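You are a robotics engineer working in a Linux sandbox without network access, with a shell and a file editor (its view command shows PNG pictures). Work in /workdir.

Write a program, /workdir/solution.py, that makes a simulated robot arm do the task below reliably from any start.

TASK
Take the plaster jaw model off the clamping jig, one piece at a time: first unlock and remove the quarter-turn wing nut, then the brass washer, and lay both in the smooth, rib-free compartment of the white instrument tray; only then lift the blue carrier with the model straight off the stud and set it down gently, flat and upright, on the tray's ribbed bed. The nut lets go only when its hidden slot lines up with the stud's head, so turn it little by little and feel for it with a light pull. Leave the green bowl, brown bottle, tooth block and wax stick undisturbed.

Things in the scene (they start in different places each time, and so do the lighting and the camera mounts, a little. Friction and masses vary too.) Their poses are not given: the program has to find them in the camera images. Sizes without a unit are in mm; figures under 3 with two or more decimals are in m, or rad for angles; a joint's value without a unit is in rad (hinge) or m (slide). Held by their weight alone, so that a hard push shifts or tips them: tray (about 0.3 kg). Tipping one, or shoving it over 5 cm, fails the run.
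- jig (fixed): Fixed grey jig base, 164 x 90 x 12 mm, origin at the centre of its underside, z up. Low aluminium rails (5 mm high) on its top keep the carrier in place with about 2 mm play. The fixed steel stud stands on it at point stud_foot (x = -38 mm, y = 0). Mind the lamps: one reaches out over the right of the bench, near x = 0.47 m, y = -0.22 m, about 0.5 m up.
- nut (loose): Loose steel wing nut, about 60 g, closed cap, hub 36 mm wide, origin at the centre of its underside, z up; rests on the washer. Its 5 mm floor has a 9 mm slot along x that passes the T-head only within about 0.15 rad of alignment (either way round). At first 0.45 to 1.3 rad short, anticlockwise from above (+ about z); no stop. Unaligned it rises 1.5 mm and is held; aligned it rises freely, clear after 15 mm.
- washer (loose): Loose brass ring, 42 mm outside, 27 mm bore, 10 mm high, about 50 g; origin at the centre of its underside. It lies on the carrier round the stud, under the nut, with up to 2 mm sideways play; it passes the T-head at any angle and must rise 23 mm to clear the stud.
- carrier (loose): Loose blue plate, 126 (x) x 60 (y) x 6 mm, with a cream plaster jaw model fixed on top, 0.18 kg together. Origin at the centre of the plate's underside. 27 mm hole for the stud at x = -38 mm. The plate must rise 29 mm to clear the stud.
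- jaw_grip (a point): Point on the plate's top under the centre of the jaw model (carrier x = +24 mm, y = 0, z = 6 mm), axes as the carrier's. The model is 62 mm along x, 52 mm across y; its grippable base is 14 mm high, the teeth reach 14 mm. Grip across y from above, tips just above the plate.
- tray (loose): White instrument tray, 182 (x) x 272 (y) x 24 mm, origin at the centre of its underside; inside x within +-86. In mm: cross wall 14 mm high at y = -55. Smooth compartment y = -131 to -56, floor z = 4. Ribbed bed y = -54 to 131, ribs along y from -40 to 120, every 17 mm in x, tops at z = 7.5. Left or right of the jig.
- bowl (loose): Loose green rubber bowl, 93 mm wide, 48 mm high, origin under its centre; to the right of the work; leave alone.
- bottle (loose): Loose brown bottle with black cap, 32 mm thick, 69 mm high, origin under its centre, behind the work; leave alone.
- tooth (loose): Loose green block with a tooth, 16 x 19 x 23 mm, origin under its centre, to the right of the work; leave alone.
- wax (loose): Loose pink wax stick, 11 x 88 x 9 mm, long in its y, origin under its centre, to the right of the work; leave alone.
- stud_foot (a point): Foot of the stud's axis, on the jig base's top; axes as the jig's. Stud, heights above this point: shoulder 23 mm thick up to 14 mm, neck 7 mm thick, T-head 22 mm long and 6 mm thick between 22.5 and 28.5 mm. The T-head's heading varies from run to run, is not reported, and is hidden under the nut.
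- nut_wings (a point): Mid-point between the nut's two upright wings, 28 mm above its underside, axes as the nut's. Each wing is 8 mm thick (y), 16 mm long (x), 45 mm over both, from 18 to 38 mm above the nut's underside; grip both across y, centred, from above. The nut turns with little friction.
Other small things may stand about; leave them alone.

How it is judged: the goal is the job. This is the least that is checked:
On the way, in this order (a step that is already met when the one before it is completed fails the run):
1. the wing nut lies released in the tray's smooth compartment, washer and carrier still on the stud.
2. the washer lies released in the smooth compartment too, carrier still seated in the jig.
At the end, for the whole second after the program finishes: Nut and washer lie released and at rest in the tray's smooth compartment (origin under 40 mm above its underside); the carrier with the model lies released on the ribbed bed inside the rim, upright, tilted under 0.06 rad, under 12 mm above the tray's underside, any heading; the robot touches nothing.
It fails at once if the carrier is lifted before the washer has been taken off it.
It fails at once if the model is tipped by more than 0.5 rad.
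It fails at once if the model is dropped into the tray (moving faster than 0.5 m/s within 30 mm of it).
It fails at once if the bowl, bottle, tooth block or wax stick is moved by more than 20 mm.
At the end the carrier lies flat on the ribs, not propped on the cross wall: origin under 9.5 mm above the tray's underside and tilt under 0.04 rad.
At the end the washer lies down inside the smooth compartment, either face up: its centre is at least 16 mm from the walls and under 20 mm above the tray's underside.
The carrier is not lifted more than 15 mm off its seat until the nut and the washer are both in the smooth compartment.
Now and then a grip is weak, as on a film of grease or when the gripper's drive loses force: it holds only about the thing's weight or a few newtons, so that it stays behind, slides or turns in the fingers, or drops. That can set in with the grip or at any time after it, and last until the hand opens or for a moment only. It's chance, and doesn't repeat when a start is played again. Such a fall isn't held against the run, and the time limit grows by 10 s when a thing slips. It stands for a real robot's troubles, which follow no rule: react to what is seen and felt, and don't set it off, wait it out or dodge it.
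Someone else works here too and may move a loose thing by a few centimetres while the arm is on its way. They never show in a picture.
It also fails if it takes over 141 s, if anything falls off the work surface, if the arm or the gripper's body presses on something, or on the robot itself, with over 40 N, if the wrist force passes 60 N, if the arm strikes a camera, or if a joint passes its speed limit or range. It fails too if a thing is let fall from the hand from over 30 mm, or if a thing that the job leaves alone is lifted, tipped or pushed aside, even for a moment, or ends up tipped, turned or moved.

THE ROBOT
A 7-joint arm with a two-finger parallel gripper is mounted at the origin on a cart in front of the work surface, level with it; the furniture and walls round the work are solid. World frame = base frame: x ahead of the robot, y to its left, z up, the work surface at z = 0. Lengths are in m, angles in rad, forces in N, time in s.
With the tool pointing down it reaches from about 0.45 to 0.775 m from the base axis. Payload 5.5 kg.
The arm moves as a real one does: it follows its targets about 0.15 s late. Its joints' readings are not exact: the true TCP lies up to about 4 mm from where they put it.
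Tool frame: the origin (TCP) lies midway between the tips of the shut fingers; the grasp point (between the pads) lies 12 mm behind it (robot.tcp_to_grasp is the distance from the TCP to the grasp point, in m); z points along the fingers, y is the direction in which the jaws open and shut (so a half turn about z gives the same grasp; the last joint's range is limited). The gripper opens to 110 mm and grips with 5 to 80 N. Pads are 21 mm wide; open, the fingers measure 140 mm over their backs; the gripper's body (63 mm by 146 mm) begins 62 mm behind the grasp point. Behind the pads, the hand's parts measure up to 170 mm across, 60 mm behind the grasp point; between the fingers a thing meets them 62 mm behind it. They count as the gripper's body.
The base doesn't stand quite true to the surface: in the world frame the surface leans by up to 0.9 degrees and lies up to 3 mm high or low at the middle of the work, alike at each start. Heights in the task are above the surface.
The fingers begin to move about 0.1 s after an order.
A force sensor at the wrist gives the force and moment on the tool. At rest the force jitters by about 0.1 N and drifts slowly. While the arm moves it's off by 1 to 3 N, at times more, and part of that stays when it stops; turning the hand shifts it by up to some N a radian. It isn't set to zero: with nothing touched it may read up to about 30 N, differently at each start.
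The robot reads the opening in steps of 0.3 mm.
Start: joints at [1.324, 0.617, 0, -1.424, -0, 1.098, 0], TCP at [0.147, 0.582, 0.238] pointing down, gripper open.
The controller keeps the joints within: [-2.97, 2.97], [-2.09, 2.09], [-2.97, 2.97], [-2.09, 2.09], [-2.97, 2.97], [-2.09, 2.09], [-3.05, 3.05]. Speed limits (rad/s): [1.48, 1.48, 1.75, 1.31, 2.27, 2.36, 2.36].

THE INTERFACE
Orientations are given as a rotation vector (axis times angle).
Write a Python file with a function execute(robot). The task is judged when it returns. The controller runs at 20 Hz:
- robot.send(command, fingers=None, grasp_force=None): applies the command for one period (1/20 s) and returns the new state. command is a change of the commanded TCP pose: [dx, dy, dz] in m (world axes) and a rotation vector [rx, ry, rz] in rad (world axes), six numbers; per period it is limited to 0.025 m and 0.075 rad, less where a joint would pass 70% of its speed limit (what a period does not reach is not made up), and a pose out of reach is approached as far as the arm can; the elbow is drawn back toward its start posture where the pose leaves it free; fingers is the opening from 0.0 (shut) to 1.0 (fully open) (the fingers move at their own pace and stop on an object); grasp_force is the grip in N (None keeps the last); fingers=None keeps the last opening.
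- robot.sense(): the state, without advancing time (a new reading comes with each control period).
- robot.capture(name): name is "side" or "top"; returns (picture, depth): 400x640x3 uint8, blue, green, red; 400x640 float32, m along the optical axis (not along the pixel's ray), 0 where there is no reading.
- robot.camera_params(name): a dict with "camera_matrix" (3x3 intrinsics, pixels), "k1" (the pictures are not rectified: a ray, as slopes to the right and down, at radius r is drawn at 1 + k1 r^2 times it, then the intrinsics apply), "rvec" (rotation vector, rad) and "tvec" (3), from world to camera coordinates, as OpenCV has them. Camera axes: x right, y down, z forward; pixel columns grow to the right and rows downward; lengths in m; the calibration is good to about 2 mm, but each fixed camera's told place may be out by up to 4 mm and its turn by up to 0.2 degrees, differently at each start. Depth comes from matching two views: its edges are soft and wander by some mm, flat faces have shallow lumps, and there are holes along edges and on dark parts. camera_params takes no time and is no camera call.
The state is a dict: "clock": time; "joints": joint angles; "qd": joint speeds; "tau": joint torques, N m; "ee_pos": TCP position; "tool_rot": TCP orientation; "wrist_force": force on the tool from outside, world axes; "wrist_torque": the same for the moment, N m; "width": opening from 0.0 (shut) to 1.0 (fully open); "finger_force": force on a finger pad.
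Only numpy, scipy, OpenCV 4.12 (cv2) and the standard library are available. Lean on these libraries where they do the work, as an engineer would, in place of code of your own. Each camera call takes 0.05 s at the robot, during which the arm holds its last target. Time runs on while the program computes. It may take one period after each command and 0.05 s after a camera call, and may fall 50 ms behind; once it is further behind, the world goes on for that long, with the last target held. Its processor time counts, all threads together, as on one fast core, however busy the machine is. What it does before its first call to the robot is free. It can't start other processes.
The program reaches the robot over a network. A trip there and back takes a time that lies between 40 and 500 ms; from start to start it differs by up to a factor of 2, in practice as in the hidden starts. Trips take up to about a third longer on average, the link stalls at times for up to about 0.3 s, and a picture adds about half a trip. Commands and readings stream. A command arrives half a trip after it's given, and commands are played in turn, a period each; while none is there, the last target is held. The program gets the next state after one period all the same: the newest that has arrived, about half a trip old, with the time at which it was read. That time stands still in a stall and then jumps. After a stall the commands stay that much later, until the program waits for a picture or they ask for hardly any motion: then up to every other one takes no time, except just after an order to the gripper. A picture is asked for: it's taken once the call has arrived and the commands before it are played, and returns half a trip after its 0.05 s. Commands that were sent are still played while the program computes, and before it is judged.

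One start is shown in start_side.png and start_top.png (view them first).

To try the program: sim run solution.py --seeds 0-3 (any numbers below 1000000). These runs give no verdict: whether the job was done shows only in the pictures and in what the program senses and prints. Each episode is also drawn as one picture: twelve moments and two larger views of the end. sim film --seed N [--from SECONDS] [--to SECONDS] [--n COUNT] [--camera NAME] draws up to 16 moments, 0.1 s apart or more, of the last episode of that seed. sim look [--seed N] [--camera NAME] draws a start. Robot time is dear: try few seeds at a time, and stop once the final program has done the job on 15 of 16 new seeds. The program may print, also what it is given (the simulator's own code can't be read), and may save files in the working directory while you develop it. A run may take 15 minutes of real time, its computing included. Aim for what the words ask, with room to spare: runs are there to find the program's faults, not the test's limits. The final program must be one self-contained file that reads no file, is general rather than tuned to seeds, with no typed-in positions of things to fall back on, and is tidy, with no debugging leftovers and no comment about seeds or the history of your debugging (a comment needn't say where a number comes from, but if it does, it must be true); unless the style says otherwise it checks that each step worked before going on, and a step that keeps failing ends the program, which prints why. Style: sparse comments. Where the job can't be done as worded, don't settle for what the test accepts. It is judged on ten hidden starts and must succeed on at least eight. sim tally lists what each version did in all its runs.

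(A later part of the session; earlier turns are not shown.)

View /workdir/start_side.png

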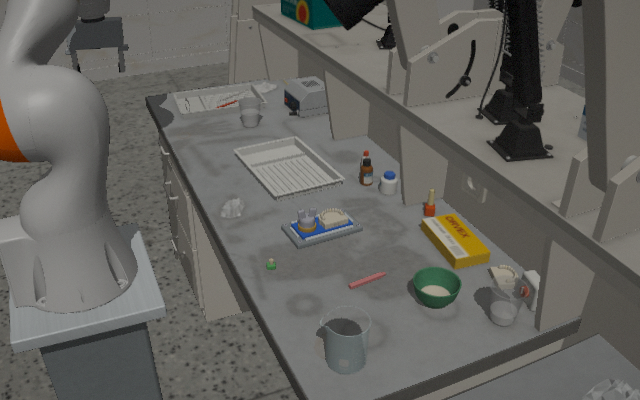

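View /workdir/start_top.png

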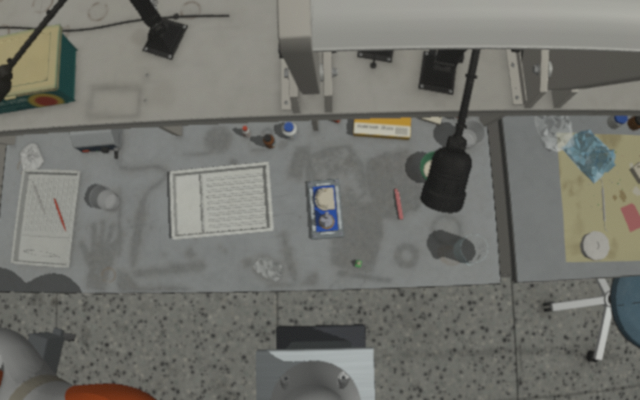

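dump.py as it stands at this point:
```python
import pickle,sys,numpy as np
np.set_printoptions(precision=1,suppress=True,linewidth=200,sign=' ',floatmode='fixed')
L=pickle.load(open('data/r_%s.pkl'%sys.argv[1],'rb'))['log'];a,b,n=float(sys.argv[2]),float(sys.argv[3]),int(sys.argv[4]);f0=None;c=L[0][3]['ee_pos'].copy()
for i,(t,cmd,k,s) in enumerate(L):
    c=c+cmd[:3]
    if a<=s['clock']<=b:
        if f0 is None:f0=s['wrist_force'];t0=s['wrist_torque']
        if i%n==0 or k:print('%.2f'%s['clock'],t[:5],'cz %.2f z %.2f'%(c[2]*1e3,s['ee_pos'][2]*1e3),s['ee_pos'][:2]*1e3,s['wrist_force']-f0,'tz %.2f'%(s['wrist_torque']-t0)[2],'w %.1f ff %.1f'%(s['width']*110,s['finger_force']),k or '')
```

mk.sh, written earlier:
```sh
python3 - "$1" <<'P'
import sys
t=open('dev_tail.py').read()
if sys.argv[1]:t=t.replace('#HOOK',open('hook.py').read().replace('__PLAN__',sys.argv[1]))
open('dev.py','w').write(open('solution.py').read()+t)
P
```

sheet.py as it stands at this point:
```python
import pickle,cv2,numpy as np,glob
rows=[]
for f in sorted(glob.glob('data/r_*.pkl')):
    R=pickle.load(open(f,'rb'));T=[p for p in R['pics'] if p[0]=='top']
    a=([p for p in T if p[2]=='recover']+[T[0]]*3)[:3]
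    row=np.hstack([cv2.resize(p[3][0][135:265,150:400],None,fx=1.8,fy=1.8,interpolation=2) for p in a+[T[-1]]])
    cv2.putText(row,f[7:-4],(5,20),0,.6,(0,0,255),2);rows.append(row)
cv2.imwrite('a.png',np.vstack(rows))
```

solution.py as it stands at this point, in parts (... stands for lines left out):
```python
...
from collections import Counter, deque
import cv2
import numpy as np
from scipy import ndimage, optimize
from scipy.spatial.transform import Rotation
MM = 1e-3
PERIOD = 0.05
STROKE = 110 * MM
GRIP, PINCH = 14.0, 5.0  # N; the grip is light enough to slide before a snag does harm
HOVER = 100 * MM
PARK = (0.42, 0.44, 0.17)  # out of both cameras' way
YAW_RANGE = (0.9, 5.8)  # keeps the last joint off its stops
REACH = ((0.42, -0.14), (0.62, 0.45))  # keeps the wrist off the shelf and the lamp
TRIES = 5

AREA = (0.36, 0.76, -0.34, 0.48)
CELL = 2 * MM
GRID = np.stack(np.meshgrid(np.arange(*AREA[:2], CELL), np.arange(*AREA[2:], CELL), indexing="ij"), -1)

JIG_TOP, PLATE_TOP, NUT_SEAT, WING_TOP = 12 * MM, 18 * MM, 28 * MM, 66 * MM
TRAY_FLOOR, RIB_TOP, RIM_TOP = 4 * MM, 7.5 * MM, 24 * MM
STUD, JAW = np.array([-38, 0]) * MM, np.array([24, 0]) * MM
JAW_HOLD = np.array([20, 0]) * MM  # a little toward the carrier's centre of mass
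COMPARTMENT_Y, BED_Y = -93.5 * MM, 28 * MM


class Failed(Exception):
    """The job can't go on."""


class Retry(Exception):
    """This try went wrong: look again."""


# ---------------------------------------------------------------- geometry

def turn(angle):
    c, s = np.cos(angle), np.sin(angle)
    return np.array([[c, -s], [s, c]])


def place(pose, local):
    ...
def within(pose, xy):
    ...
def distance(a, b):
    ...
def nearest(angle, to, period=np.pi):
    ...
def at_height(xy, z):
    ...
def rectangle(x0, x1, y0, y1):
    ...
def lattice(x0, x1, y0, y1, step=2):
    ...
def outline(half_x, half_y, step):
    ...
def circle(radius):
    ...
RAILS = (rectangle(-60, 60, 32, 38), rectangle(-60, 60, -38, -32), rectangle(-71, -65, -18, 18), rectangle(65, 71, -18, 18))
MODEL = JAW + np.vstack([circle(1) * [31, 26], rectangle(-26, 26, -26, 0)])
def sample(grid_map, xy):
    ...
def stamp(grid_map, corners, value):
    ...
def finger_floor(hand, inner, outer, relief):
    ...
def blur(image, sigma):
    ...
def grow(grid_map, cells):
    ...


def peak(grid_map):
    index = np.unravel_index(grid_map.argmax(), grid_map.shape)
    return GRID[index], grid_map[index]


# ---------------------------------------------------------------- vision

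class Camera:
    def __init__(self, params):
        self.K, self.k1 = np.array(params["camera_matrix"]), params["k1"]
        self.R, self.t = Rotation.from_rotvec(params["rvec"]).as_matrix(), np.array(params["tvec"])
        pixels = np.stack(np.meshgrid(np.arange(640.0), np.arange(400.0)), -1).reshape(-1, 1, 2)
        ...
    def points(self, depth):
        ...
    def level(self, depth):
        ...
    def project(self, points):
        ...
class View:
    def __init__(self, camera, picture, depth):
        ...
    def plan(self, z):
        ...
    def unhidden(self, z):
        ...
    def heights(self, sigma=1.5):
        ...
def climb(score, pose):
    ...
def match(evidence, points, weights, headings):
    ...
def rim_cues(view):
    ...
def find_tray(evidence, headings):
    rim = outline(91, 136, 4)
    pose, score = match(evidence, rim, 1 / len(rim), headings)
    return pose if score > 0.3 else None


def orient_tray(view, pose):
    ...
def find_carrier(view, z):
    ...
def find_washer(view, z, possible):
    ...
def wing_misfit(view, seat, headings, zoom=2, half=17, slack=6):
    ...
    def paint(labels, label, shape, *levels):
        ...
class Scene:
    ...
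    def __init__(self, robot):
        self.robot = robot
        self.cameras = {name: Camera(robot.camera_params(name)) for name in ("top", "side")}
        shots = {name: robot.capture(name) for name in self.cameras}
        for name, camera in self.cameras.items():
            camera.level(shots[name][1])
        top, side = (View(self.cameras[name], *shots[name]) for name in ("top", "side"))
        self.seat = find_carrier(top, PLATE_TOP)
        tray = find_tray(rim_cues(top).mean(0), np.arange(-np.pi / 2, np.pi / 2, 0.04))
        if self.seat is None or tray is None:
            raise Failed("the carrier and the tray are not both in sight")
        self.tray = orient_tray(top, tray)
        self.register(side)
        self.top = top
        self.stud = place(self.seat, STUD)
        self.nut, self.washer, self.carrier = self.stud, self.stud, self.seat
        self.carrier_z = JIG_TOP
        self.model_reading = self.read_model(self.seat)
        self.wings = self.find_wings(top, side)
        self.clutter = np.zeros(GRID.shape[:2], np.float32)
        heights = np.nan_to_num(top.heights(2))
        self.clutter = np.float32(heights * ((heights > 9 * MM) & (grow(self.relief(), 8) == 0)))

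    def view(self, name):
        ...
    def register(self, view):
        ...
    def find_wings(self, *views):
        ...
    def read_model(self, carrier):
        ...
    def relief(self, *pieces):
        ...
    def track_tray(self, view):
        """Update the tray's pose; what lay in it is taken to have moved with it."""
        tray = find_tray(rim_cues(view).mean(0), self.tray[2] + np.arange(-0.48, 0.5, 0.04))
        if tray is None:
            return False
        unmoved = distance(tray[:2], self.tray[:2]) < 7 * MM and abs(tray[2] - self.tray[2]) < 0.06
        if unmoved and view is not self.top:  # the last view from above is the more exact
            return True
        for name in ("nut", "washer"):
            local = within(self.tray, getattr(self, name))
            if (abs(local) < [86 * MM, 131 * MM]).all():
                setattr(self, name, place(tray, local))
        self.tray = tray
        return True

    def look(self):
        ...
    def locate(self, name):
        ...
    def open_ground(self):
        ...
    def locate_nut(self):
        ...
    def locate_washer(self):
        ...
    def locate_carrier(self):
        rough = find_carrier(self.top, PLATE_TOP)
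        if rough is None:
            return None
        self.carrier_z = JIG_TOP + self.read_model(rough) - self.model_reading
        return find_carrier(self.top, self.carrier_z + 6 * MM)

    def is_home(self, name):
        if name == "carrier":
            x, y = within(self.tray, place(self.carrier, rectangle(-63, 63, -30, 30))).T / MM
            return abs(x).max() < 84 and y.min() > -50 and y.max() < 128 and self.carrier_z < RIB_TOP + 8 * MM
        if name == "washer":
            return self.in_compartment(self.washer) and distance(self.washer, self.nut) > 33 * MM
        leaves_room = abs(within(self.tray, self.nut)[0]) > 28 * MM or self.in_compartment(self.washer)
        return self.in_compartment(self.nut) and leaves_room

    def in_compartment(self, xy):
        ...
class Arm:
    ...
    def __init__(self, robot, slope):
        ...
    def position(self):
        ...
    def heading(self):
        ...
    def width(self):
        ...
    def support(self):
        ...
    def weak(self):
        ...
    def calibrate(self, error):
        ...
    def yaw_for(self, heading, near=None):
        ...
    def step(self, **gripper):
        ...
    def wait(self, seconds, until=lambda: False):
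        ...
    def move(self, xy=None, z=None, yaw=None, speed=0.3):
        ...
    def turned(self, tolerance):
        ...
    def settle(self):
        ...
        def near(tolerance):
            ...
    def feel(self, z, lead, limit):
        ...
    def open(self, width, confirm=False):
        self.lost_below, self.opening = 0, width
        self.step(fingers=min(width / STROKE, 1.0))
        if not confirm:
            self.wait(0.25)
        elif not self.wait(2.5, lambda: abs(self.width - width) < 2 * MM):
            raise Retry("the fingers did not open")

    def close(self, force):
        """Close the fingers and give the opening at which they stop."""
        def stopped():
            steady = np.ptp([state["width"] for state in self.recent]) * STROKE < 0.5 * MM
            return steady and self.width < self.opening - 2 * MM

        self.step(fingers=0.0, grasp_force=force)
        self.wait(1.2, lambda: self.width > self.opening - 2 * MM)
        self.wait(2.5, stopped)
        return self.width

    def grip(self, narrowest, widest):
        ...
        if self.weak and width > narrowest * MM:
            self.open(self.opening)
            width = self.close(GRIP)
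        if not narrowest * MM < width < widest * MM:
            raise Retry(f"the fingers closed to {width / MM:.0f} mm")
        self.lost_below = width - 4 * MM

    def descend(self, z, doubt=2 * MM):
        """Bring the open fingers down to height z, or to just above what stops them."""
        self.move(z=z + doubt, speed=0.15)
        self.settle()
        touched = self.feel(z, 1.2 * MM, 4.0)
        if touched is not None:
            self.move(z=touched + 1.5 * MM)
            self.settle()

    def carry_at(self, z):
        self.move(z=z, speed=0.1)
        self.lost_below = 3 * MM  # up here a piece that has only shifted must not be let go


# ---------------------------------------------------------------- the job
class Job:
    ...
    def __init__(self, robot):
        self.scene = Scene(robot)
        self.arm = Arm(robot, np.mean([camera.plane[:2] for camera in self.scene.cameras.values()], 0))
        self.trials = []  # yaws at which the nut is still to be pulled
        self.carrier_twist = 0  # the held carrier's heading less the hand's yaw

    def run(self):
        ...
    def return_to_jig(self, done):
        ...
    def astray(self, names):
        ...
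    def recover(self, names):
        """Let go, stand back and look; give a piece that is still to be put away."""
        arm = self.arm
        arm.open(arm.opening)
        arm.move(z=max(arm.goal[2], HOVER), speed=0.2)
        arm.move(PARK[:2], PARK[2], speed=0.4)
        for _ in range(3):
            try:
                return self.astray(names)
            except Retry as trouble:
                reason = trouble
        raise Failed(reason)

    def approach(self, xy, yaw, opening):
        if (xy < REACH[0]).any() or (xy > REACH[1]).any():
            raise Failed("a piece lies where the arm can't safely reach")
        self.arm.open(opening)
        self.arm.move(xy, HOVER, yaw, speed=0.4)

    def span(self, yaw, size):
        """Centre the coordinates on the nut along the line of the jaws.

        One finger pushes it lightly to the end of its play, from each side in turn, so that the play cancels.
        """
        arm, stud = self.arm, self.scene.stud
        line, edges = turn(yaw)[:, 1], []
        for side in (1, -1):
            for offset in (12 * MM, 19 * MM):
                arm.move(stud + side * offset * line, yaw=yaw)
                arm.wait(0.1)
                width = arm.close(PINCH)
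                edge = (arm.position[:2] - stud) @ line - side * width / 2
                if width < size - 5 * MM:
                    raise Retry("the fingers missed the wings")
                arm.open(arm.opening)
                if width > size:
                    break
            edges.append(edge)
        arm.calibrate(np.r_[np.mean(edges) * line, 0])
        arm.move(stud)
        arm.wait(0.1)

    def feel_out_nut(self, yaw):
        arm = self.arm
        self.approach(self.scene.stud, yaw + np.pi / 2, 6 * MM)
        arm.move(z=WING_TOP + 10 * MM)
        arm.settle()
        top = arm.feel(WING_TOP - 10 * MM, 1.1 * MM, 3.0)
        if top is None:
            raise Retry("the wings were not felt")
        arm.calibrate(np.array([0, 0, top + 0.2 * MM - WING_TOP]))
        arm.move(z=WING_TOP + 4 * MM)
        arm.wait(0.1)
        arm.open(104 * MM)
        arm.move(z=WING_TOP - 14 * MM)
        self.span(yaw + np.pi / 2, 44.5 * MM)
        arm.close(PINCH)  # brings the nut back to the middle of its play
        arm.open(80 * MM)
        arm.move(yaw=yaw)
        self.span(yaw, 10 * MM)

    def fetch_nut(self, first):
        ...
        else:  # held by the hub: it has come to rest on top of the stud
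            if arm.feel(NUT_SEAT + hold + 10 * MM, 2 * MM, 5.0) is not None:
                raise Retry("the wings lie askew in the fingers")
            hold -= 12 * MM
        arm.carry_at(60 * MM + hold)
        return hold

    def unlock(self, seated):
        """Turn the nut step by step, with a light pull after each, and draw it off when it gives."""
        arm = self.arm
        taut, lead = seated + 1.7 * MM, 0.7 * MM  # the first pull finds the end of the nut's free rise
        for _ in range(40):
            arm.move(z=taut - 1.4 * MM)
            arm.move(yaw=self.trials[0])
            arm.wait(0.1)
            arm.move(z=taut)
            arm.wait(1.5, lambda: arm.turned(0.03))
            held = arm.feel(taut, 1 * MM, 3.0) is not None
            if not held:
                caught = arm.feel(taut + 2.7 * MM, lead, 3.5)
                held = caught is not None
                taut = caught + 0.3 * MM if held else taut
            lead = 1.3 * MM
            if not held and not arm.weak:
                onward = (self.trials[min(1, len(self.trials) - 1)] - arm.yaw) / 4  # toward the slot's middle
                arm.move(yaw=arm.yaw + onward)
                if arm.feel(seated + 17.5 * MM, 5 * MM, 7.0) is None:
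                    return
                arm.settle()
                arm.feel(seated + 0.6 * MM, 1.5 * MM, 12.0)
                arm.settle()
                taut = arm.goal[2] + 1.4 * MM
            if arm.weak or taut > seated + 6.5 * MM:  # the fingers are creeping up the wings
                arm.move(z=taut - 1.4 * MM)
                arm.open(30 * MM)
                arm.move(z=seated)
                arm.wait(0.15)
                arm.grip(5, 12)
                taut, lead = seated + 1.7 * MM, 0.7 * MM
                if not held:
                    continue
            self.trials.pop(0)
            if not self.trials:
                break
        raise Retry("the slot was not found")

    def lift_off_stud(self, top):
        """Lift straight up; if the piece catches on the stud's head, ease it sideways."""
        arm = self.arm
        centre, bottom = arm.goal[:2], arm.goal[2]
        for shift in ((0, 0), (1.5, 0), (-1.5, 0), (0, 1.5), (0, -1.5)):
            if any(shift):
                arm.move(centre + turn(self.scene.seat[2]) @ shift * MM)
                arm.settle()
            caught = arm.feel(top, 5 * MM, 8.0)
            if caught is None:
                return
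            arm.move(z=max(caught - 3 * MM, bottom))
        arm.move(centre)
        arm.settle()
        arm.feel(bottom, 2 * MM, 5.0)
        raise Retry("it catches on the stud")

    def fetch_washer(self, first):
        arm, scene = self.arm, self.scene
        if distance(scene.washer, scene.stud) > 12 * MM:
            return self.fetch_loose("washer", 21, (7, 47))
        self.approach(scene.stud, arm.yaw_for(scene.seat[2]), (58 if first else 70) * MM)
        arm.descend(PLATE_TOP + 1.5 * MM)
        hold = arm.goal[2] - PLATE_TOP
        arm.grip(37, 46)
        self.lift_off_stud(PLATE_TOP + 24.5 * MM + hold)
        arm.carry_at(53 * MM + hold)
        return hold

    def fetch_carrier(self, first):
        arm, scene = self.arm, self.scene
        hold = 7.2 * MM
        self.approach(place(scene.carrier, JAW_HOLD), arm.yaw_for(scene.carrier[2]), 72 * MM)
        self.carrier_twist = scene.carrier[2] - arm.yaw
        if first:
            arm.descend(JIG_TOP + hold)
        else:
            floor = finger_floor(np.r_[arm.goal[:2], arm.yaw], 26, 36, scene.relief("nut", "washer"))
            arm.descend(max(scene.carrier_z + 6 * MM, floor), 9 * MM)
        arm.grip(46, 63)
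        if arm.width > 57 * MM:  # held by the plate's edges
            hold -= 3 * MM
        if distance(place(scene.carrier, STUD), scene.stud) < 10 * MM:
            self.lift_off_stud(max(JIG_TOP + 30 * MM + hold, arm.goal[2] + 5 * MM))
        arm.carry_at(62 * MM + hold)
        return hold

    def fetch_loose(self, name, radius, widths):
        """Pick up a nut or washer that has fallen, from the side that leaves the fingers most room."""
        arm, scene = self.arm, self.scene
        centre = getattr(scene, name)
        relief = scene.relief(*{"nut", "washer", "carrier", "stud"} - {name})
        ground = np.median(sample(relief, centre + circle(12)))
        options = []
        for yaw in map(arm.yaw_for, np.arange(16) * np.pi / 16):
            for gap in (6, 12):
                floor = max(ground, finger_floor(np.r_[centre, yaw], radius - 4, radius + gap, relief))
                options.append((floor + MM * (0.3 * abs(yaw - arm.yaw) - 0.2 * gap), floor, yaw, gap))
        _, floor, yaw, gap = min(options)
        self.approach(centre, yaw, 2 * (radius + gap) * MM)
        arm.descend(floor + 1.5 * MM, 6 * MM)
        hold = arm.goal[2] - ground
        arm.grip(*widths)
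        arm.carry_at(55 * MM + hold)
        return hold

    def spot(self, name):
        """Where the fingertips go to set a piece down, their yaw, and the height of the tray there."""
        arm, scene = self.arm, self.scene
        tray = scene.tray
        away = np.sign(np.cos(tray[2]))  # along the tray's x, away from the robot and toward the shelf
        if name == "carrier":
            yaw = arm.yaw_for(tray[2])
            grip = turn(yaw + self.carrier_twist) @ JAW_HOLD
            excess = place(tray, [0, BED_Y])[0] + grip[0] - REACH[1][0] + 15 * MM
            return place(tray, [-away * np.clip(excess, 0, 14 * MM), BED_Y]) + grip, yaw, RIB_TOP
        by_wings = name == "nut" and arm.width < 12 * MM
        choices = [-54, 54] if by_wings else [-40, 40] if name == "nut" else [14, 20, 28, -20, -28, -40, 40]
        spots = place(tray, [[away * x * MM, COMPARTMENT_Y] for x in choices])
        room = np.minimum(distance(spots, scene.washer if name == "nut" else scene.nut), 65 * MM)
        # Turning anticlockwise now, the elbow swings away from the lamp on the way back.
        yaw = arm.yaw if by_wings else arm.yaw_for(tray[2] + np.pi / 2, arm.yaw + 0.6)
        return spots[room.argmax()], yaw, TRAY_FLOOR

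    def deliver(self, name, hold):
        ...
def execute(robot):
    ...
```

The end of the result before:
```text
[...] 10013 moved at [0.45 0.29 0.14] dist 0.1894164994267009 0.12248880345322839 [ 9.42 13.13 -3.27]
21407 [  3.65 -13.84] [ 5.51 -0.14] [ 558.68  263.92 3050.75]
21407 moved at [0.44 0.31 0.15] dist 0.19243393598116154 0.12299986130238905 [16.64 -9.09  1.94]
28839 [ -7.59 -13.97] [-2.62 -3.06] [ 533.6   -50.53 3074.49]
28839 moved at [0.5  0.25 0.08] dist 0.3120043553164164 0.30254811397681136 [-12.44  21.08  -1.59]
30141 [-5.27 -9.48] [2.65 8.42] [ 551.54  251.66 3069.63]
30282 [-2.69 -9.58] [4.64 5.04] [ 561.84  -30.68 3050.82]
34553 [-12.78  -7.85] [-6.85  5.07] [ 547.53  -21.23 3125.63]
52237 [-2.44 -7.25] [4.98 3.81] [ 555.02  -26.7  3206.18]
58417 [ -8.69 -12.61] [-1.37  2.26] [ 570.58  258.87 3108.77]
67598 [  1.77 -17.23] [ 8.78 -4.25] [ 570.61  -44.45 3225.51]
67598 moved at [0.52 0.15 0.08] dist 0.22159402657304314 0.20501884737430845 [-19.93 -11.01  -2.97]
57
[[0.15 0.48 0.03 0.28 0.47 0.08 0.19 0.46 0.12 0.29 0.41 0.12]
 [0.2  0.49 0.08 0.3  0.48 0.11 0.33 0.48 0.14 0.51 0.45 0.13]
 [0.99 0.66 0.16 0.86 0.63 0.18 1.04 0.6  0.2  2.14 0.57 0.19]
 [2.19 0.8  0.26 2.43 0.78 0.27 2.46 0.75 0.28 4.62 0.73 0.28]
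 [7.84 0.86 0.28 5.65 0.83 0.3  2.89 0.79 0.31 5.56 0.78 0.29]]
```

```bash
cd /workdir; python3 - <<'E'
s=open('solution.py').read()
def rep(a,b):
    global s
    assert s.count(a)==1,a
    s=s.replace(a,b)
def between(a,b,new):
    global s
    i=s.index(a);j=s.index(b,i);s=s[:i]+new+s[j:]
rep("JIG_TOP, PLATE_TOP, NUT_SEAT, WING_TOP = 12 * MM, 18 * MM, 28 * MM, 66 * MM","JIG_TOP, PLATE_TOP, NUT_SEAT = 12 * MM, 18 * MM, 28 * MM\nWING_TOP = 67 * MM  # as the fingertips feel it")
rep("find_tray(rim_cues(top).mean(0), np","find_tray(np.average(rim_cues(top), 0, (1, 2)), np")
rep("        tray = find_tray(rim_cues(view).mean(0), self.tray[2]","        evidence = np.average(rim_cues(view), 0, (1, 2) if view is self.top else (2, 1))\n        tray = find_tray(evidence, self.tray[2]")
rep("pose, score = match(evidence, rim,","pose, score = match(np.float32(evidence), rim,")
rep('''        self.carrier_z = JIG_TOP + self.read_model(rough) - self.model_reading
''','''        seen = JIG_TOP + self.read_model(rough) - self.model_reading
        under = sample(self.relief("nut", "washer", "stud"), place(rough, lattice(-56, 56, -24, 24)))
        self.carrier_flat = seen < np.median(under) + 6 * MM
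        self.carrier_z = np.median(under) if self.carrier_flat else seen
''')
rep("        self.carrier_z = JIG_TOP\n","        self.carrier_z, self.carrier_flat = JIG_TOP, True\n")
rep("and self.carrier_z < RIB_TOP + 8 * MM","and self.carrier_flat")
between("    def close(self","    def descend",'''    def close(self, force, stop=0.0):
        """Close the fingers, at most to the opening `stop`, and give the opening they reach."""
        def stopped():
            steady = np.ptp([state["width"] for state in self.recent]) * STROKE < 0.5 * MM
            return steady and self.width < self.opening - 2 * MM

        self.step(fingers=stop / STROKE, grasp_force=force)
        self.wait(1.2, lambda: self.width > self.opening - 2 * MM)
        self.wait(2.5, stopped)
        return self.width

    def grip(self, narrowest, widest):
        """Grip a piece between these widths in mm; should it slip, the fingers don't snap shut and jam on it."""
        width = self.close(GRIP, (narrowest - 2) * MM)
        if self.weak and width > narrowest * MM:
            self.open(self.opening)
            width = self.close(GRIP, (narrowest - 2) * MM)
        if not narrowest * MM < width < widest * MM:
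            raise Retry(f"the fingers closed to {width / MM:.0f} mm")
        self.lost_below = narrowest * MM

''')
between("    def carry_at","\n# ------------------------------------------------------------","")
import re
s=re.sub(r"arm\.carry_at\((.*)\)",r"arm.move(z=\1, speed=0.1)",s)
rep("        self.carrier_twist = 0  # the held carrier's heading less the hand's yaw\n","        self.carrier_in_hand = None  # its pose relative to the hand's\n")
between("    def span(self","    def unlock(self",'''    def span(self, angle, aside):
        """How far the stud lies from where it is expected, along the line at this angle to the jig's x axis.

        One finger pushes the washer lightly against the stud, from each side in turn, so that its play cancels.
        """
        arm, stud, heading = self.arm, self.scene.stud, self.scene.seat[2] + angle
        (line, normal), edges = turn(heading).T, []
        for side in (1, -1):
            for offset in (10 * MM, 18 * MM):
                arm.move(stud + side * offset * line + aside * normal, yaw=arm.yaw_for(heading + np.pi / 2))
                arm.wait(0.1)
                width = arm.close(PINCH, 30 * MM)
                edge = (arm.position[:2] - stud) @ line - side * width / 2
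                if width < 38 * MM:
                    raise Retry("the fingers missed the washer")
                arm.open(arm.opening)
                if width > 43 * MM:
                    break
            edges.append(edge)
        return np.mean(edges)

    def feel_out_stud(self):
        """Correct the arm's coordinates by touch: height on the wings, then y and x on the washer."""
        arm, stud, heading = self.arm, self.scene.stud, self.scene.seat[2]
        self.approach(stud, arm.yaw_for(heading, np.pi), 0)
        arm.move(z=WING_TOP + 9 * MM)
        arm.settle()
        top = arm.feel(WING_TOP - 10 * MM, 1.1 * MM, 3.0)
        if top is None:
            raise Retry("the wings were not felt")
        arm.calibrate(np.array([0, 0, top + 0.2 * MM - WING_TOP]))
        arm.move(z=WING_TOP + 3 * MM)
        arm.wait(0.1)
        arm.open(92 * MM)
        arm.move(z=PLATE_TOP + 4 * MM, speed=0.15)
        x_axis, y_axis = at_height(turn(heading).T, 0)
        arm.calibrate(self.span(np.pi / 2, 0) * y_axis)
        slant = 0.87  # as near to x as the model's rounded side lets a finger come
        arm.calibrate(self.span(slant, 4 * MM) / np.cos(slant) * x_axis)
        arm.move(stud)
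        arm.wait(0.1)
        if not 39 * MM < arm.close(PINCH, 30 * MM) < 45.5 * MM:  # this also centres the washer again
            raise Retry("the washer is not where it was felt")
        arm.open(66 * MM)
        arm.move(z=NUT_SEAT + 24 * MM)

    def fetch_nut(self, first):
        arm, scene = self.arm, self.scene
        if distance(scene.nut, scene.stud) > 12 * MM:
            return self.fetch_loose("nut", 23, 56)
        wings = scene.wings if first else scene.find_wings(scene.top, scene.view("side"))
        if self.trials:
            self.approach(scene.stud, arm.yaw_for(wings, self.trials[0]), 66 * MM)
        else:
            self.feel_out_stud()
            start = nearest(scene.wings, np.pi - 0.5)
            self.trials = list(start + np.r_[np.arange(0.3, 1.65, 0.13), np.arange(1.535, -0.1, -0.13)])
            arm.move(yaw=arm.yaw_for(wings, start))
        hold = 21 * MM
        arm.move(z=NUT_SEAT + hold, speed=0.15)
        arm.wait(0.15)
        arm.grip(3, 48)
        if arm.width < 12 * MM:
            self.unlock(NUT_SEAT + hold)
        else:  # held by the hub: it has come to rest on top of the stud
            if arm.feel(NUT_SEAT + hold + 10 * MM, 1.2 * MM, 4.0) is not None:
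                raise Retry("the wings lie askew in the fingers")
            hold -= 12 * MM
        arm.move(z=60 * MM + hold, speed=0.1)
        return hold

''')
between("        taut, lead = seated + 1.7 * MM, 0.7 * MM  #","            if not held and not arm.weak",'''        taut, lead = seated + 1.7 * MM, 0.7 * MM  # the first pull finds the end of the nut's free rise
        while self.trials:
            arm.move(z=taut - 1.4 * MM)
            arm.move(yaw=self.trials[0])
            arm.wait(0.1)
            arm.move(z=taut)
            arm.wait(1.5, lambda: arm.turned(0.03))
            caught = arm.feel(taut, 1 * MM, 3.0) or arm.feel(taut + 2.7 * MM, lead, 3.5)
            held, lead = caught is not None, 1.1 * MM
            if held:
                taut = max(taut, caught + 0.3 * MM)
''')
between("                arm.grip(5, 12)","    def lift_off_stud",'''                arm.grip(3, 12)
                taut, lead = seated + 1.7 * MM, 0.7 * MM
                regrips += 1
                if regrips > TRIES:
                    raise Failed("the fingers keep losing the nut")
                if not held:
                    continue
            self.trials.pop(0)
        raise Failed("the nut's slot was not found")

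''')
rep('''        arm = self.arm
        taut, lead''','''        arm, regrips = self.arm, 0
        taut, lead''')
rep('self.fetch_loose("washer", 21, (7, 47))','self.fetch_loose("washer", 21, 47)')
rep("arm.grip(37, 46)","arm.grip(38, 46)")
rep("def fetch_loose(self, name, radius, widths)","def fetch_loose(self, name, radius, widest)");rep("arm.grip(*widths)","arm.grip(5, widest)")
between("    def fetch_carrier","    def fetch_loose",'''    def fetch_carrier(self, first):
        arm, scene = self.arm, self.scene
        carrier, plate = scene.carrier, scene.carrier_z + 6 * MM
        on_stud = distance(place(carrier, STUD), scene.stud) < 10 * MM
        hand, size = np.r_[place(carrier, JAW_HOLD), arm.yaw_for(carrier[2])], 52
        relief = scene.relief("nut", "washer", "stud")
        floor = finger_floor(hand, 26, 36, relief)
        if floor > plate + 4 * MM and not on_stud:  # it has fallen beside something: try the model's length
            lengthwise = np.r_[place(carrier, JAW), arm.yaw_for(carrier[2] + np.pi / 2)]
            if finger_floor(lengthwise, 31, 41, relief) < floor:
                hand, size, floor = lengthwise, 62, finger_floor(lengthwise, 31, 41, relief)
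        self.carrier_in_hand = np.r_[within(hand, carrier[:2]), carrier[2] - hand[2]]
        self.approach(hand[:2], hand[2], (size + 20) * MM)
        arm.descend(max(plate, floor) + 1.2 * MM, (2 if first else 4 if scene.carrier_flat else 9) * MM)
        hold = arm.goal[2] - scene.carrier_z
        arm.grip(48.5 if size == 52 else 54, size + 11)
        if on_stud:
            self.lift_off_stud(max(JIG_TOP + 30.5 * MM + hold, arm.goal[2] + 5 * MM))
        arm.move(z=62 * MM + hold, speed=0.1)
        return hold

''')
between("            yaw = arm.yaw_for(tray[2])\n","        by_wings =",'''            yaw = arm.yaw_for(tray[2] - self.carrier_in_hand[2])
            xy = place(tray, [0, BED_Y]) - turn(yaw) @ self.carrier_in_hand[:2]
            back = np.clip(xy[0] + 15 * MM - REACH[1][0], 0, 14 * MM)
            return xy - away * back * turn(tray[2])[:, 0], yaw, RIB_TOP
''')
open('solution.py','w').write(s)
E
python3 -c "import solution"; mkdir -p old2; mv data/r_* old2/; sh mk.sh ""; sim run dev.py --seeds 10,14,16,17 | grep -v drawn; cat > brief.sh <<'E'
for f in data/r_*.txt; do echo $f; grep -E "calibrate|close" $f | awk '{$1=$2="";printf "%s",$0}' | sed 's/dF\[[^]]*\]//g;s/ close//g' | tr -s ' '; echo; grep feel $f | sed 's/feel//;s/dF//' | sed "s/'->',//" | tr -s ' ' | awk '{printf "%s |",$0}'; echo; done
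python3 - <<'P'
import pickle,glob,numpy as np
for f in sorted(glob.glob('data/r_*.pkl')):
    L=pickle.load(open(f,'rb'))['log'];o={}
    F=np.array([l[3]['wrist_force'] for l in L]);T=np.array([l[3]['clock'] for l in L]);n=np.linalg.norm(F-F[0],axis=1);pk=[]
    while n.max()>14:
        k=n.argmax();pk.append((round(T[k],1),int(n[k]),int((F[k]-F[0])[2])));n[abs(T-T[k])<2]=0
    print(f,sorted((float(a),b,c) for a,b,c in pk))
P
E
sh brief.sh; python3 dump.py 23950 0 200 1 | grep "ff 1[0-9]\|ff [6-9]" | awk '{print $(NF-2),$NF}' | sort | uniq -c | sort -rn | head -5
```

```text
seed 10: ran (104.42 s, 2.46 s of it while the program computed)
  peaks (forces smoothed over 0.04 s; joint_speed as a share of its limit): {'wrist_N': 21.46, 'joint_speed': 0.47}
  printed:
    key 43409
    77 s, carrier: it slipped out of the fingers
    Done: nut, washer and carrier lie in the tray.
seed 14: ran (94.65 s, 2.43 s of it while the program computed)
  peaks (forces smoothed over 0.04 s; joint_speed as a share of its limit): {'wrist_N': 17.93, 'joint_speed': 0.49}
  printed:
    key 35273
    68 s, carrier: it slipped out of the fingers
    Done: nut, washer and carrier lie in the tray.
seed 16: ran (85.23 s, 2.23 s of it while the program computed)
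  peaks (forces smoothed over 0.04 s; joint_speed as a share of its limit): {'wrist_N': 17.41, 'joint_speed': 0.47}; upsets: ['tray was moved 20 mm at 14.0 s']
  printed:
    key 33561
    Done: nut, washer and carrier lie in the tray.
seed 17: ran (90.84 s, 2.15 s of it while the program computed)
  peaks (forces smoothed over 0.04 s; joint_speed as a share of its limit): {'wrist_N': 19.23, 'joint_speed': 0.53}
  printed:
    key 23950
    Done: nut, washer and carrier lie in the tray.
4 run
data/r_23950.txt
 calibrate [0. 0. 3.9] 61.7 48.0 calibrate [-0.3 -3.4 -0. ] 48.0 61.4 calibrate [ 5.2 -0.4 0. ] 41.4 7.8 40.8 51.1 
 7.5 3.8s (57.0, 70.7, 3.06) [1. 0. 5.] | 25.1 0.3s (50.7, None, 2.07) [0. 0. 0.] | 25.3 2.0s (53.4, 52.3, 2.07) [1. 0. 6.] | 28.5 0.2s (52.6, None, 2.2) [0. 0. 0.] | 28.7 2.2s (55.3, None, 2.2) [1. 0. 0.] | 31.1 1.8s (66.5, None, 2.23) [1. 1. 1.] | 38.2 4.6s (17.0, 20.9, 2.23) [1. 1. 3.] | 48.7 1.7s (19.5, None, 3.06) [0. 1. 0.] | 51.3 4.0s (44.0, None, 3.06) [1. 1. 1.] | 60.7 3.3s (-2.5, 4.2, 4.73) [0. 0. 3.] | 70.7 1.5s (19.2, None, 3.06) [0. 0. 0.] | 73.1 4.6s (49.7, None, 3.06) [0. 1. 2.] | 82.4 2.8s (6.7, 13.3, 3.16) [1. 0. 3.] |
data/r_33561.txt
 calibrate [0. 0. 4.1] 50.5 58.0 calibrate [0.2 1.9 0. ] 48.3 59.8 calibrate [ 4.5 -0.4 0. ] 40.8 7.8 40.5 51.1 
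 7.0 3.3s (57.0, 70.9, 3.05) [1. 0. 6.] | 24.1 0.4s (50.7, 50.5, 1.58) [1. 0. 5.] | 25.4 0.3s (50.8, 50.5, 1.71) [1. 1. 6.] | 26.6 0.3s (50.8, 50.5, 1.84) [1. 0. 6.] | 27.8 0.4s (50.8, 50.7, 1.97) [1. 0. 4.] | 29.2 0.3s (51.0, None, 2.1) [0. 0. 1.] | 29.5 0.6s (53.7, 51.3, 2.1) [1. 0. 6.] | 31.0 0.4s (51.6, None, 2.23) [1. 0. 0.] | 31.4 1.0s (54.3, 52.7, 2.23) [1. 0. 5.] | 33.3 0.4s (53.0, None, 2.36) [0. 1. 0.] | 33.7 1.6s (55.7, None, 2.36) [0. 0. 0.] | 35.5 1.5s (66.5, None, 2.39) [0. 0. 1.] | 41.9 2.4s (17.0, 23.7, 2.39) [1. 0. 3.] | 49.2 1.1s (19.5, None, 3.05) [0. 0. 0.] | 51.0 2.9s (44.0, None, 3.05) [1. 0. 1.] | 58.9 2.8s (-2.5, 3.5, 4.78) [1. 1. 7.] | 68.0 1.0s (19.2, None, 3.05) [0. 0. 1.] | 69.6 3.6s (49.7, None, 3.05) [1. 0. 3.] | 77.8 2.2s (6.7, 13.3, 3.21) [1. 0. 4.] |
data/r_35273.txt
 calibrate [0. 0. 3.8] 68.2 42.4 58.0 calibrate [ 1.4 -6.4 -0. ] 48.0 61.1 calibrate [5. 1.1 0. ] 41.1 7.8 41.4 51.1 51.1 
 6.9 3.6s (57.0, 70.6, 3.36) [1. 0. 4.] | 25.7 0.3s (50.7, None, 3.34) [0. 0. 0.] | 26.1 3.4s (53.4, None, 3.34) [0. 0. 2.] | 29.6 2.3s (66.5, None, 3.38) [0. 0. 2.] | 35.9 3.8s (17.0, 21.7, 3.38) [1. 0. 3.] | 44.9 1.2s (19.5, None, 3.36) [0. 0. 1.] | 46.8 3.2s (44.0, None, 3.36) [0. 0. 1.] | 54.6 3.5s (-2.5, 3.7, 4.76) [1. 1. 7.] | 64.4 1.3s (19.2, None, 3.36) [0. 0. 0.] | 74.7 2.3s (19.2, None, 3.35) [0. 0. 0.] | 77.7 4.1s (49.7, None, 3.35) [0. 0. 2.] | 86.8 2.4s (6.7, 13.9, 3.19) [2. 1. 8.] |
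data/r_43409.txt
 calibrate [0. 0. 4.] 61.7 47.0 calibrate [-0.8 -3.6 -0. ] 51.7 57.0 calibrate [ 2. -0.4 0. ] 40.8 7.8 40.8 51.1 51.1 
 7.7 4.1s (57.0, 70.8, 2.92) [1. 0. 6.] | 25.1 0.4s (50.7, None, 2.36) [0. 0. 1.] | 25.5 0.6s (53.4, 50.8, 2.36) [2. 0. 8.] | 27.1 0.3s (51.1, 50.7, 2.49) [1. 0. 5.] | 28.6 0.4s (51.1, None, 2.62) [0. 0. 1.] | 28.9 0.8s (53.8, 51.5, 2.62) [1. 0. 8.] | 30.9 0.4s (51.8, None, 2.75) [0. 1. 0.] | 31.2 0.8s (54.5, 52.2, 2.75) [1. 0. 5.] | 33.1 0.4s (52.5, None, 2.88) [0. 0. 0.] | 33.5 2.3s (55.2, None, 2.88) [0. 0. 0.] | 36.0 2.1s (66.5, None, 2.91) [0. 0. 1.] | 43.1 3.1s (17.0, 22.8, 2.91) [0. 0. 3.] | 52.0 1.2s (19.5, None, 2.92) [0. 0. 0.] | 53.8 3.2s (44.0, None, 2.92) [1. 0. 1.] | 62.2 3.3s (-2.5, 3.2, 4.77) [1. 1. 3.] | 72.2 1.3s (19.2, None, 2.92) [0. 0. 0.] | 85.0 2.2s (19.2, None, 2.93) [0. 0. 0.] | 88.0 3.7s (49.7, None, 2.93) [0. 0. 3.] | 96.1 3.0s (6.7, 12.8, 3.21) [1. 1. 5.] |
data/r_23950.pkl [(11.8, 20, 20)]
data/r_33561.pkl [(10.8, 17, 17)]
data/r_35273.pkl [(10.9, 18, 18)]
data/r_43409.pkl [(12.4, 21, 21), (26.5, 14, -14)]
    270 7.8 14.0
    167 51.1 14.0
    161 40.5 11.5
      3 7.8 6.1
      2 7.8 6.2
```

```bash
cd /workdir; python3 dump.py 43409 73.5 78 3; echo; python3 dump.py 35273 65.7 69 3;echo; python3 dump.py 35273 77.3 81 4
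```

```text
73.53 feel cz 24.35 z 24.51 [589.8 -55.3] [ 0.0  0.0  0.0] tz 0.00 w 72.0 ff 0.0 
73.58 close cz 24.35 z 24.44 [589.8 -55.3] [ 0.0 -0.2 -0.1] tz -0.01 w 72.0 ff 0.0 {'fingers': 0.42272727272727273, 'grasp_force': 14.0}
73.68 close cz 24.35 z 24.37 [589.8 -55.3] [ 0.0  0.0  0.1] tz -0.00 w 72.0 ff 0.0 
73.83 close cz 24.35 z 24.36 [589.8 -55.3] [ 0.1 -0.1 -0.1] tz -0.00 w 72.0 ff 0.0 
73.97 close cz 24.35 z 24.35 [589.8 -55.4] [ 0.0 -0.2 -0.1] tz -0.01 w 72.0 ff 0.0 
74.08 close cz 24.35 z 24.36 [589.8 -55.4] [-0.0 -0.1 -0.0] tz 0.00 w 62.9 ff 0.0 
74.27 close cz 24.35 z 24.35 [589.8 -55.3] [ 0.0 -0.2 -0.3] tz -0.01 w 51.1 ff 14.0 
74.43 feel cz 27.69 z 24.36 [589.8 -55.4] [-0.0 -0.2 -0.4] tz -0.01 w 51.1 ff 14.0 
74.58 feel cz 29.35 z 24.35 [589.8 -55.4] [ 0.2 -0.1 -0.6] tz -0.01 w 51.1 ff 14.0 
74.72 feel cz 29.35 z 24.35 [589.8 -55.4] [ 0.2 -0.3 -0.7] tz -0.01 w 51.1 ff 14.0 
74.86 feel cz 29.65 z 25.02 [589.7 -55.3] [-0.2 -0.2 -2.6] tz -0.01 w 51.1 ff 14.0 
75.00 feel cz 32.39 z 28.19 [589.8 -55.3] [ 0.5 -0.1 -1.3] tz -0.00 w 51.1 ff 14.0 
75.18 feel cz 34.13 z 29.22 [589.8 -55.3] [ 0.2 -0.0 -1.7] tz -0.00 w 51.1 ff 14.0 
75.24 feel cz 34.23 z 29.27 [589.8 -55.3] [ 0.0  0.0 -1.7] tz 0.00 w 51.1 ff 14.0 
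75.46 feel cz 34.84 z 30.27 [589.7 -55.3] [-0.1 -0.2 -2.2] tz -0.01 w 51.1 ff 14.0 
75.62 feel cz 37.26 z 32.99 [589.8 -55.3] [ 0.2 -0.1 -1.7] tz 0.00 w 51.1 ff 14.0 
75.76 feel cz 38.75 z 33.97 [589.8 -55.3] [ 0.1  0.0 -2.0] tz 0.00 w 51.1 ff 14.0 
75.92 feel cz 39.16 z 34.27 [589.8 -55.2] [ 0.0  0.0 -2.3] tz 0.00 w 51.1 ff 14.0 
76.04 feel cz 39.65 z 35.14 [589.8 -55.2] [-0.0 -0.2 -2.3] tz 0.00 w 51.1 ff 14.0 
76.22 feel cz 42.14 z 37.73 [589.8 -55.2] [ 0.0 -0.1 -2.0] tz -0.01 w 51.1 ff 14.0 
76.38 feel cz 43.55 z 38.82 [589.8 -55.2] [ 0.0 -0.2 -1.9] tz -0.00 w 51.1 ff 14.0 
76.50 feel cz 44.04 z 39.20 [589.8 -55.2] [ 0.1 -0.1 -2.2] tz -0.01 w 51.1 ff 14.0 
76.67 feel cz 44.85 z 40.43 [589.8 -55.2] [-0.1 -0.3 -2.4] tz 0.00 w 51.1 ff 14.0 
76.81 feel cz 46.94 z 42.37 [589.8 -55.2] [ 0.3 -0.2 -1.6] tz -0.01 w 51.1 ff 14.0 
76.97 feel cz 48.39 z 43.66 [589.8 -55.2] [ 0.1 -0.4 -2.4] tz -0.01 w 51.1 ff 14.0 
77.12 feel cz 48.99 z 44.22 [589.8 -55.2] [ 0.1 -0.3 -2.1] tz -0.00 w 51.1 ff 14.0 
77.24 feel cz 49.92 z 45.20 [589.8 -55.1] [ 0.1 -0.2 -2.0] tz -0.00 w 51.1 ff 14.0 
77.42 feel cz 51.23 z 47.27 [589.8 -55.1] [ 0.1 -0.1 -0.2] tz -0.00 w 49.2 ff 0.0 
77.49 recov cz 52.27 z 48.02 [589.9 -55.1] [ 0.1 -0.0 -0.1] tz 0.00 w 47.0 ff 0.0 {'fingers': 0.6545454545454547}
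77.54 recov cz 52.27 z 48.37 [589.9 -55.1] [-0.0 -0.1 -0.4] tz -0.00 w 46.7 ff 0.0 
77.69 recov cz 52.27 z 49.10 [589.9 -55.1] [ 0.2  0.0 -0.5] tz -0.00 w 46.4 ff 0.0 
77.86 recov cz 56.19 z 50.19 [589.9 -55.1] [ 0.1  0.1 -0.3] tz 0.00 w 46.4 ff 0.0 

65.71 close cz 20.27 z 20.36 [ 578.5  260.2] [ 0.0  0.0  0.0] tz 0.00 w 72.0 ff 0.0 {'fingers': 0.42272727272727273, 'grasp_force': 14.0}
65.87 close cz 20.27 z 20.28 [ 578.5  260.2] [-0.1  0.0 -0.0] tz -0.00 w 72.0 ff 0.0 
66.01 close cz 20.27 z 20.28 [ 578.5  260.2] [-0.1 -0.1  0.1] tz -0.00 w 72.0 ff 0.0 
66.17 close cz 20.27 z 20.29 [ 578.5  260.2] [-0.0 -0.0 -0.1] tz -0.00 w 72.0 ff 0.0 
66.22 close cz 20.27 z 20.28 [ 578.5  260.2] [-0.1  0.1 -0.0] tz -0.00 w 70.4 ff 0.0 
66.44 close cz 20.27 z 20.27 [ 578.5  260.1] [-0.0 -0.2 -0.1] tz -0.01 w 51.1 ff 14.0 
66.62 feel cz 23.61 z 20.28 [ 578.5  260.2] [-0.2  0.1 -0.2] tz 0.00 w 51.1 ff 6.8 
66.76 feel cz 25.28 z 20.28 [ 578.5  260.2] [-0.1  0.0 -0.3] tz 0.01 w 51.1 ff 6.8 
66.92 feel cz 25.28 z 20.28 [ 578.5  260.2] [-0.0  0.1 -0.3] tz 0.01 w 51.1 ff 6.8 
67.07 feel cz 25.29 z 20.70 [ 578.4  260.1] [ 0.0  0.3 -1.1] tz 0.01 w 51.1 ff 6.8 
67.21 feel cz 27.94 z 23.87 [ 578.5  260.2] [-0.2  0.1 -0.2] tz 0.01 w 51.1 ff 6.8 
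67.37 feel cz 29.97 z 25.12 [ 578.5  260.2] [-0.1  0.3 -0.5] tz 0.01 w 51.1 ff 6.8 
67.49 feel cz 30.22 z 25.24 [ 578.4  260.2] [ 0.1  0.2 -0.4] tz 0.02 w 51.1 ff 6.8 
67.64 feel cz 30.31 z 25.55 [ 578.4  260.2] [-0.0  0.2 -0.7] tz 0.02 w 51.1 ff 6.8 
67.83 feel cz 31.61 z 28.38 [ 578.4  260.3] [-0.3  0.2 -0.5] tz 0.01 w 50.8 ff 6.8 
67.97 feel cz 34.56 z 29.86 [ 578.4  260.3] [-0.2 -0.1 -0.3] tz 0.01 w 50.8 ff 6.8 
68.12 feel cz 35.12 z 30.19 [ 578.4  260.3] [-0.2 -0.2 -0.4] tz 0.01 w 50.5 ff 6.8 
68.25 feel cz 35.31 z 30.45 [ 578.4  260.3] [-0.2 -0.2 -0.5] tz 0.01 w 50.5 ff 6.8 
68.39 feel cz 36.33 z 32.27 [ 578.6  260.3] [ 0.2 -0.4  1.8] tz -0.00 w 48.0 ff 1.1 
68.44 recov cz 36.33 z 33.09 [ 578.5  260.4] [ 0.0  0.2 -0.1] tz 0.00 w 47.0 ff 0.0 {'fingers': 0.6545454545454547}
68.55 recov cz 36.33 z 34.37 [ 578.4  260.4] [ 0.3 -0.0 -0.0] tz 0.01 w 46.4 ff 0.0 
68.70 recov cz 36.33 z 35.06 [ 578.4  260.4] [ 0.1 -0.1 -0.2] tz -0.00 w 46.4 ff 0.0 
68.83 recov cz 43.97 z 35.33 [ 578.4  260.4] [ 0.2  0.1 -0.1] tz 0.00 w 46.4 ff 0.0 
68.97 recov cz 61.81 z 35.98 [ 578.4  260.4] [ 0.1  0.0  0.0] tz 0.01 w 47.0 ff 0.0 

77.41 close cz 20.27 z 20.28 [ 578.7  260.6] [ 0.2 -0.1  0.1] tz 0.00 w 72.0 ff 0.0 
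77.69 close cz 20.27 z 20.27 [ 578.7  260.6] [ 0.1 -0.1  0.0] tz 0.00 w 51.1 ff 14.0 
77.87 feel cz 25.27 z 20.28 [ 578.7  260.6] [ 0.1 -0.2  0.2] tz 0.00 w 51.1 ff 14.0 
78.10 feel cz 25.28 z 20.28 [ 578.6  260.6] [-0.1 -0.1  0.1] tz -0.00 w 51.1 ff 14.0 
78.31 feel cz 25.67 z 21.60 [ 578.5  260.6] [-0.1  0.1 -2.4] tz -0.00 w 51.1 ff 14.0 
78.46 feel cz 29.53 z 24.60 [ 578.6  260.7] [-0.2  0.0 -1.5] tz 0.00 w 51.1 ff 14.0 
78.61 feel cz 30.13 z 25.15 [ 578.6  260.7] [-0.1 -0.1 -1.9] tz -0.00 w 51.1 ff 14.0 
78.81 feel cz 30.29 z 25.61 [ 578.6  260.7] [ 0.3 -0.1 -2.3] tz -0.00 w 51.1 ff 14.0 
79.10 feel cz 34.07 z 29.43 [ 578.6  260.7] [ 0.1  0.0 -1.7] tz 0.00 w 51.1 ff 14.0 
79.30 feel cz 34.99 z 30.07 [ 578.6  260.7] [ 0.1 -0.1 -1.8] tz 0.00 w 51.1 ff 14.0 
79.42 feel cz 35.69 z 30.69 [ 578.5  260.7] [-0.1 -0.0 -2.1] tz 0.00 w 51.1 ff 14.0 
79.66 feel cz 39.06 z 34.17 [ 578.6  260.8] [ 0.1 -0.1 -1.6] tz -0.00 w 51.1 ff 14.0 
79.89 feel cz 39.92 z 35.02 [ 578.6  260.8] [ 0.2 -0.2 -1.9] tz 0.00 w 51.1 ff 14.0 
79.97 feel cz 40.22 z 35.22 [ 578.5  260.8] [ 0.1 -0.2 -1.8] tz 0.00 w 51.1 ff 14.0 
80.30 feel cz 41.89 z 39.11 [ 578.6  260.9] [-0.1 -0.1 -1.5] tz -0.00 w 51.1 ff 14.0 
80.49 feel cz 44.39 z 39.42 [ 578.5  260.9] [-0.2  0.0 -1.8] tz 0.00 w 51.1 ff 14.0 
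80.65 feel cz 44.81 z 39.89 [ 578.5  260.9] [-0.0 -0.1 -1.6] tz 0.00 w 51.1 ff 14.0 
80.90 feel cz 47.07 z 43.18 [ 578.5  260.9] [-0.0  0.1 -1.0] tz -0.00 w 51.1 ff 14.0
```

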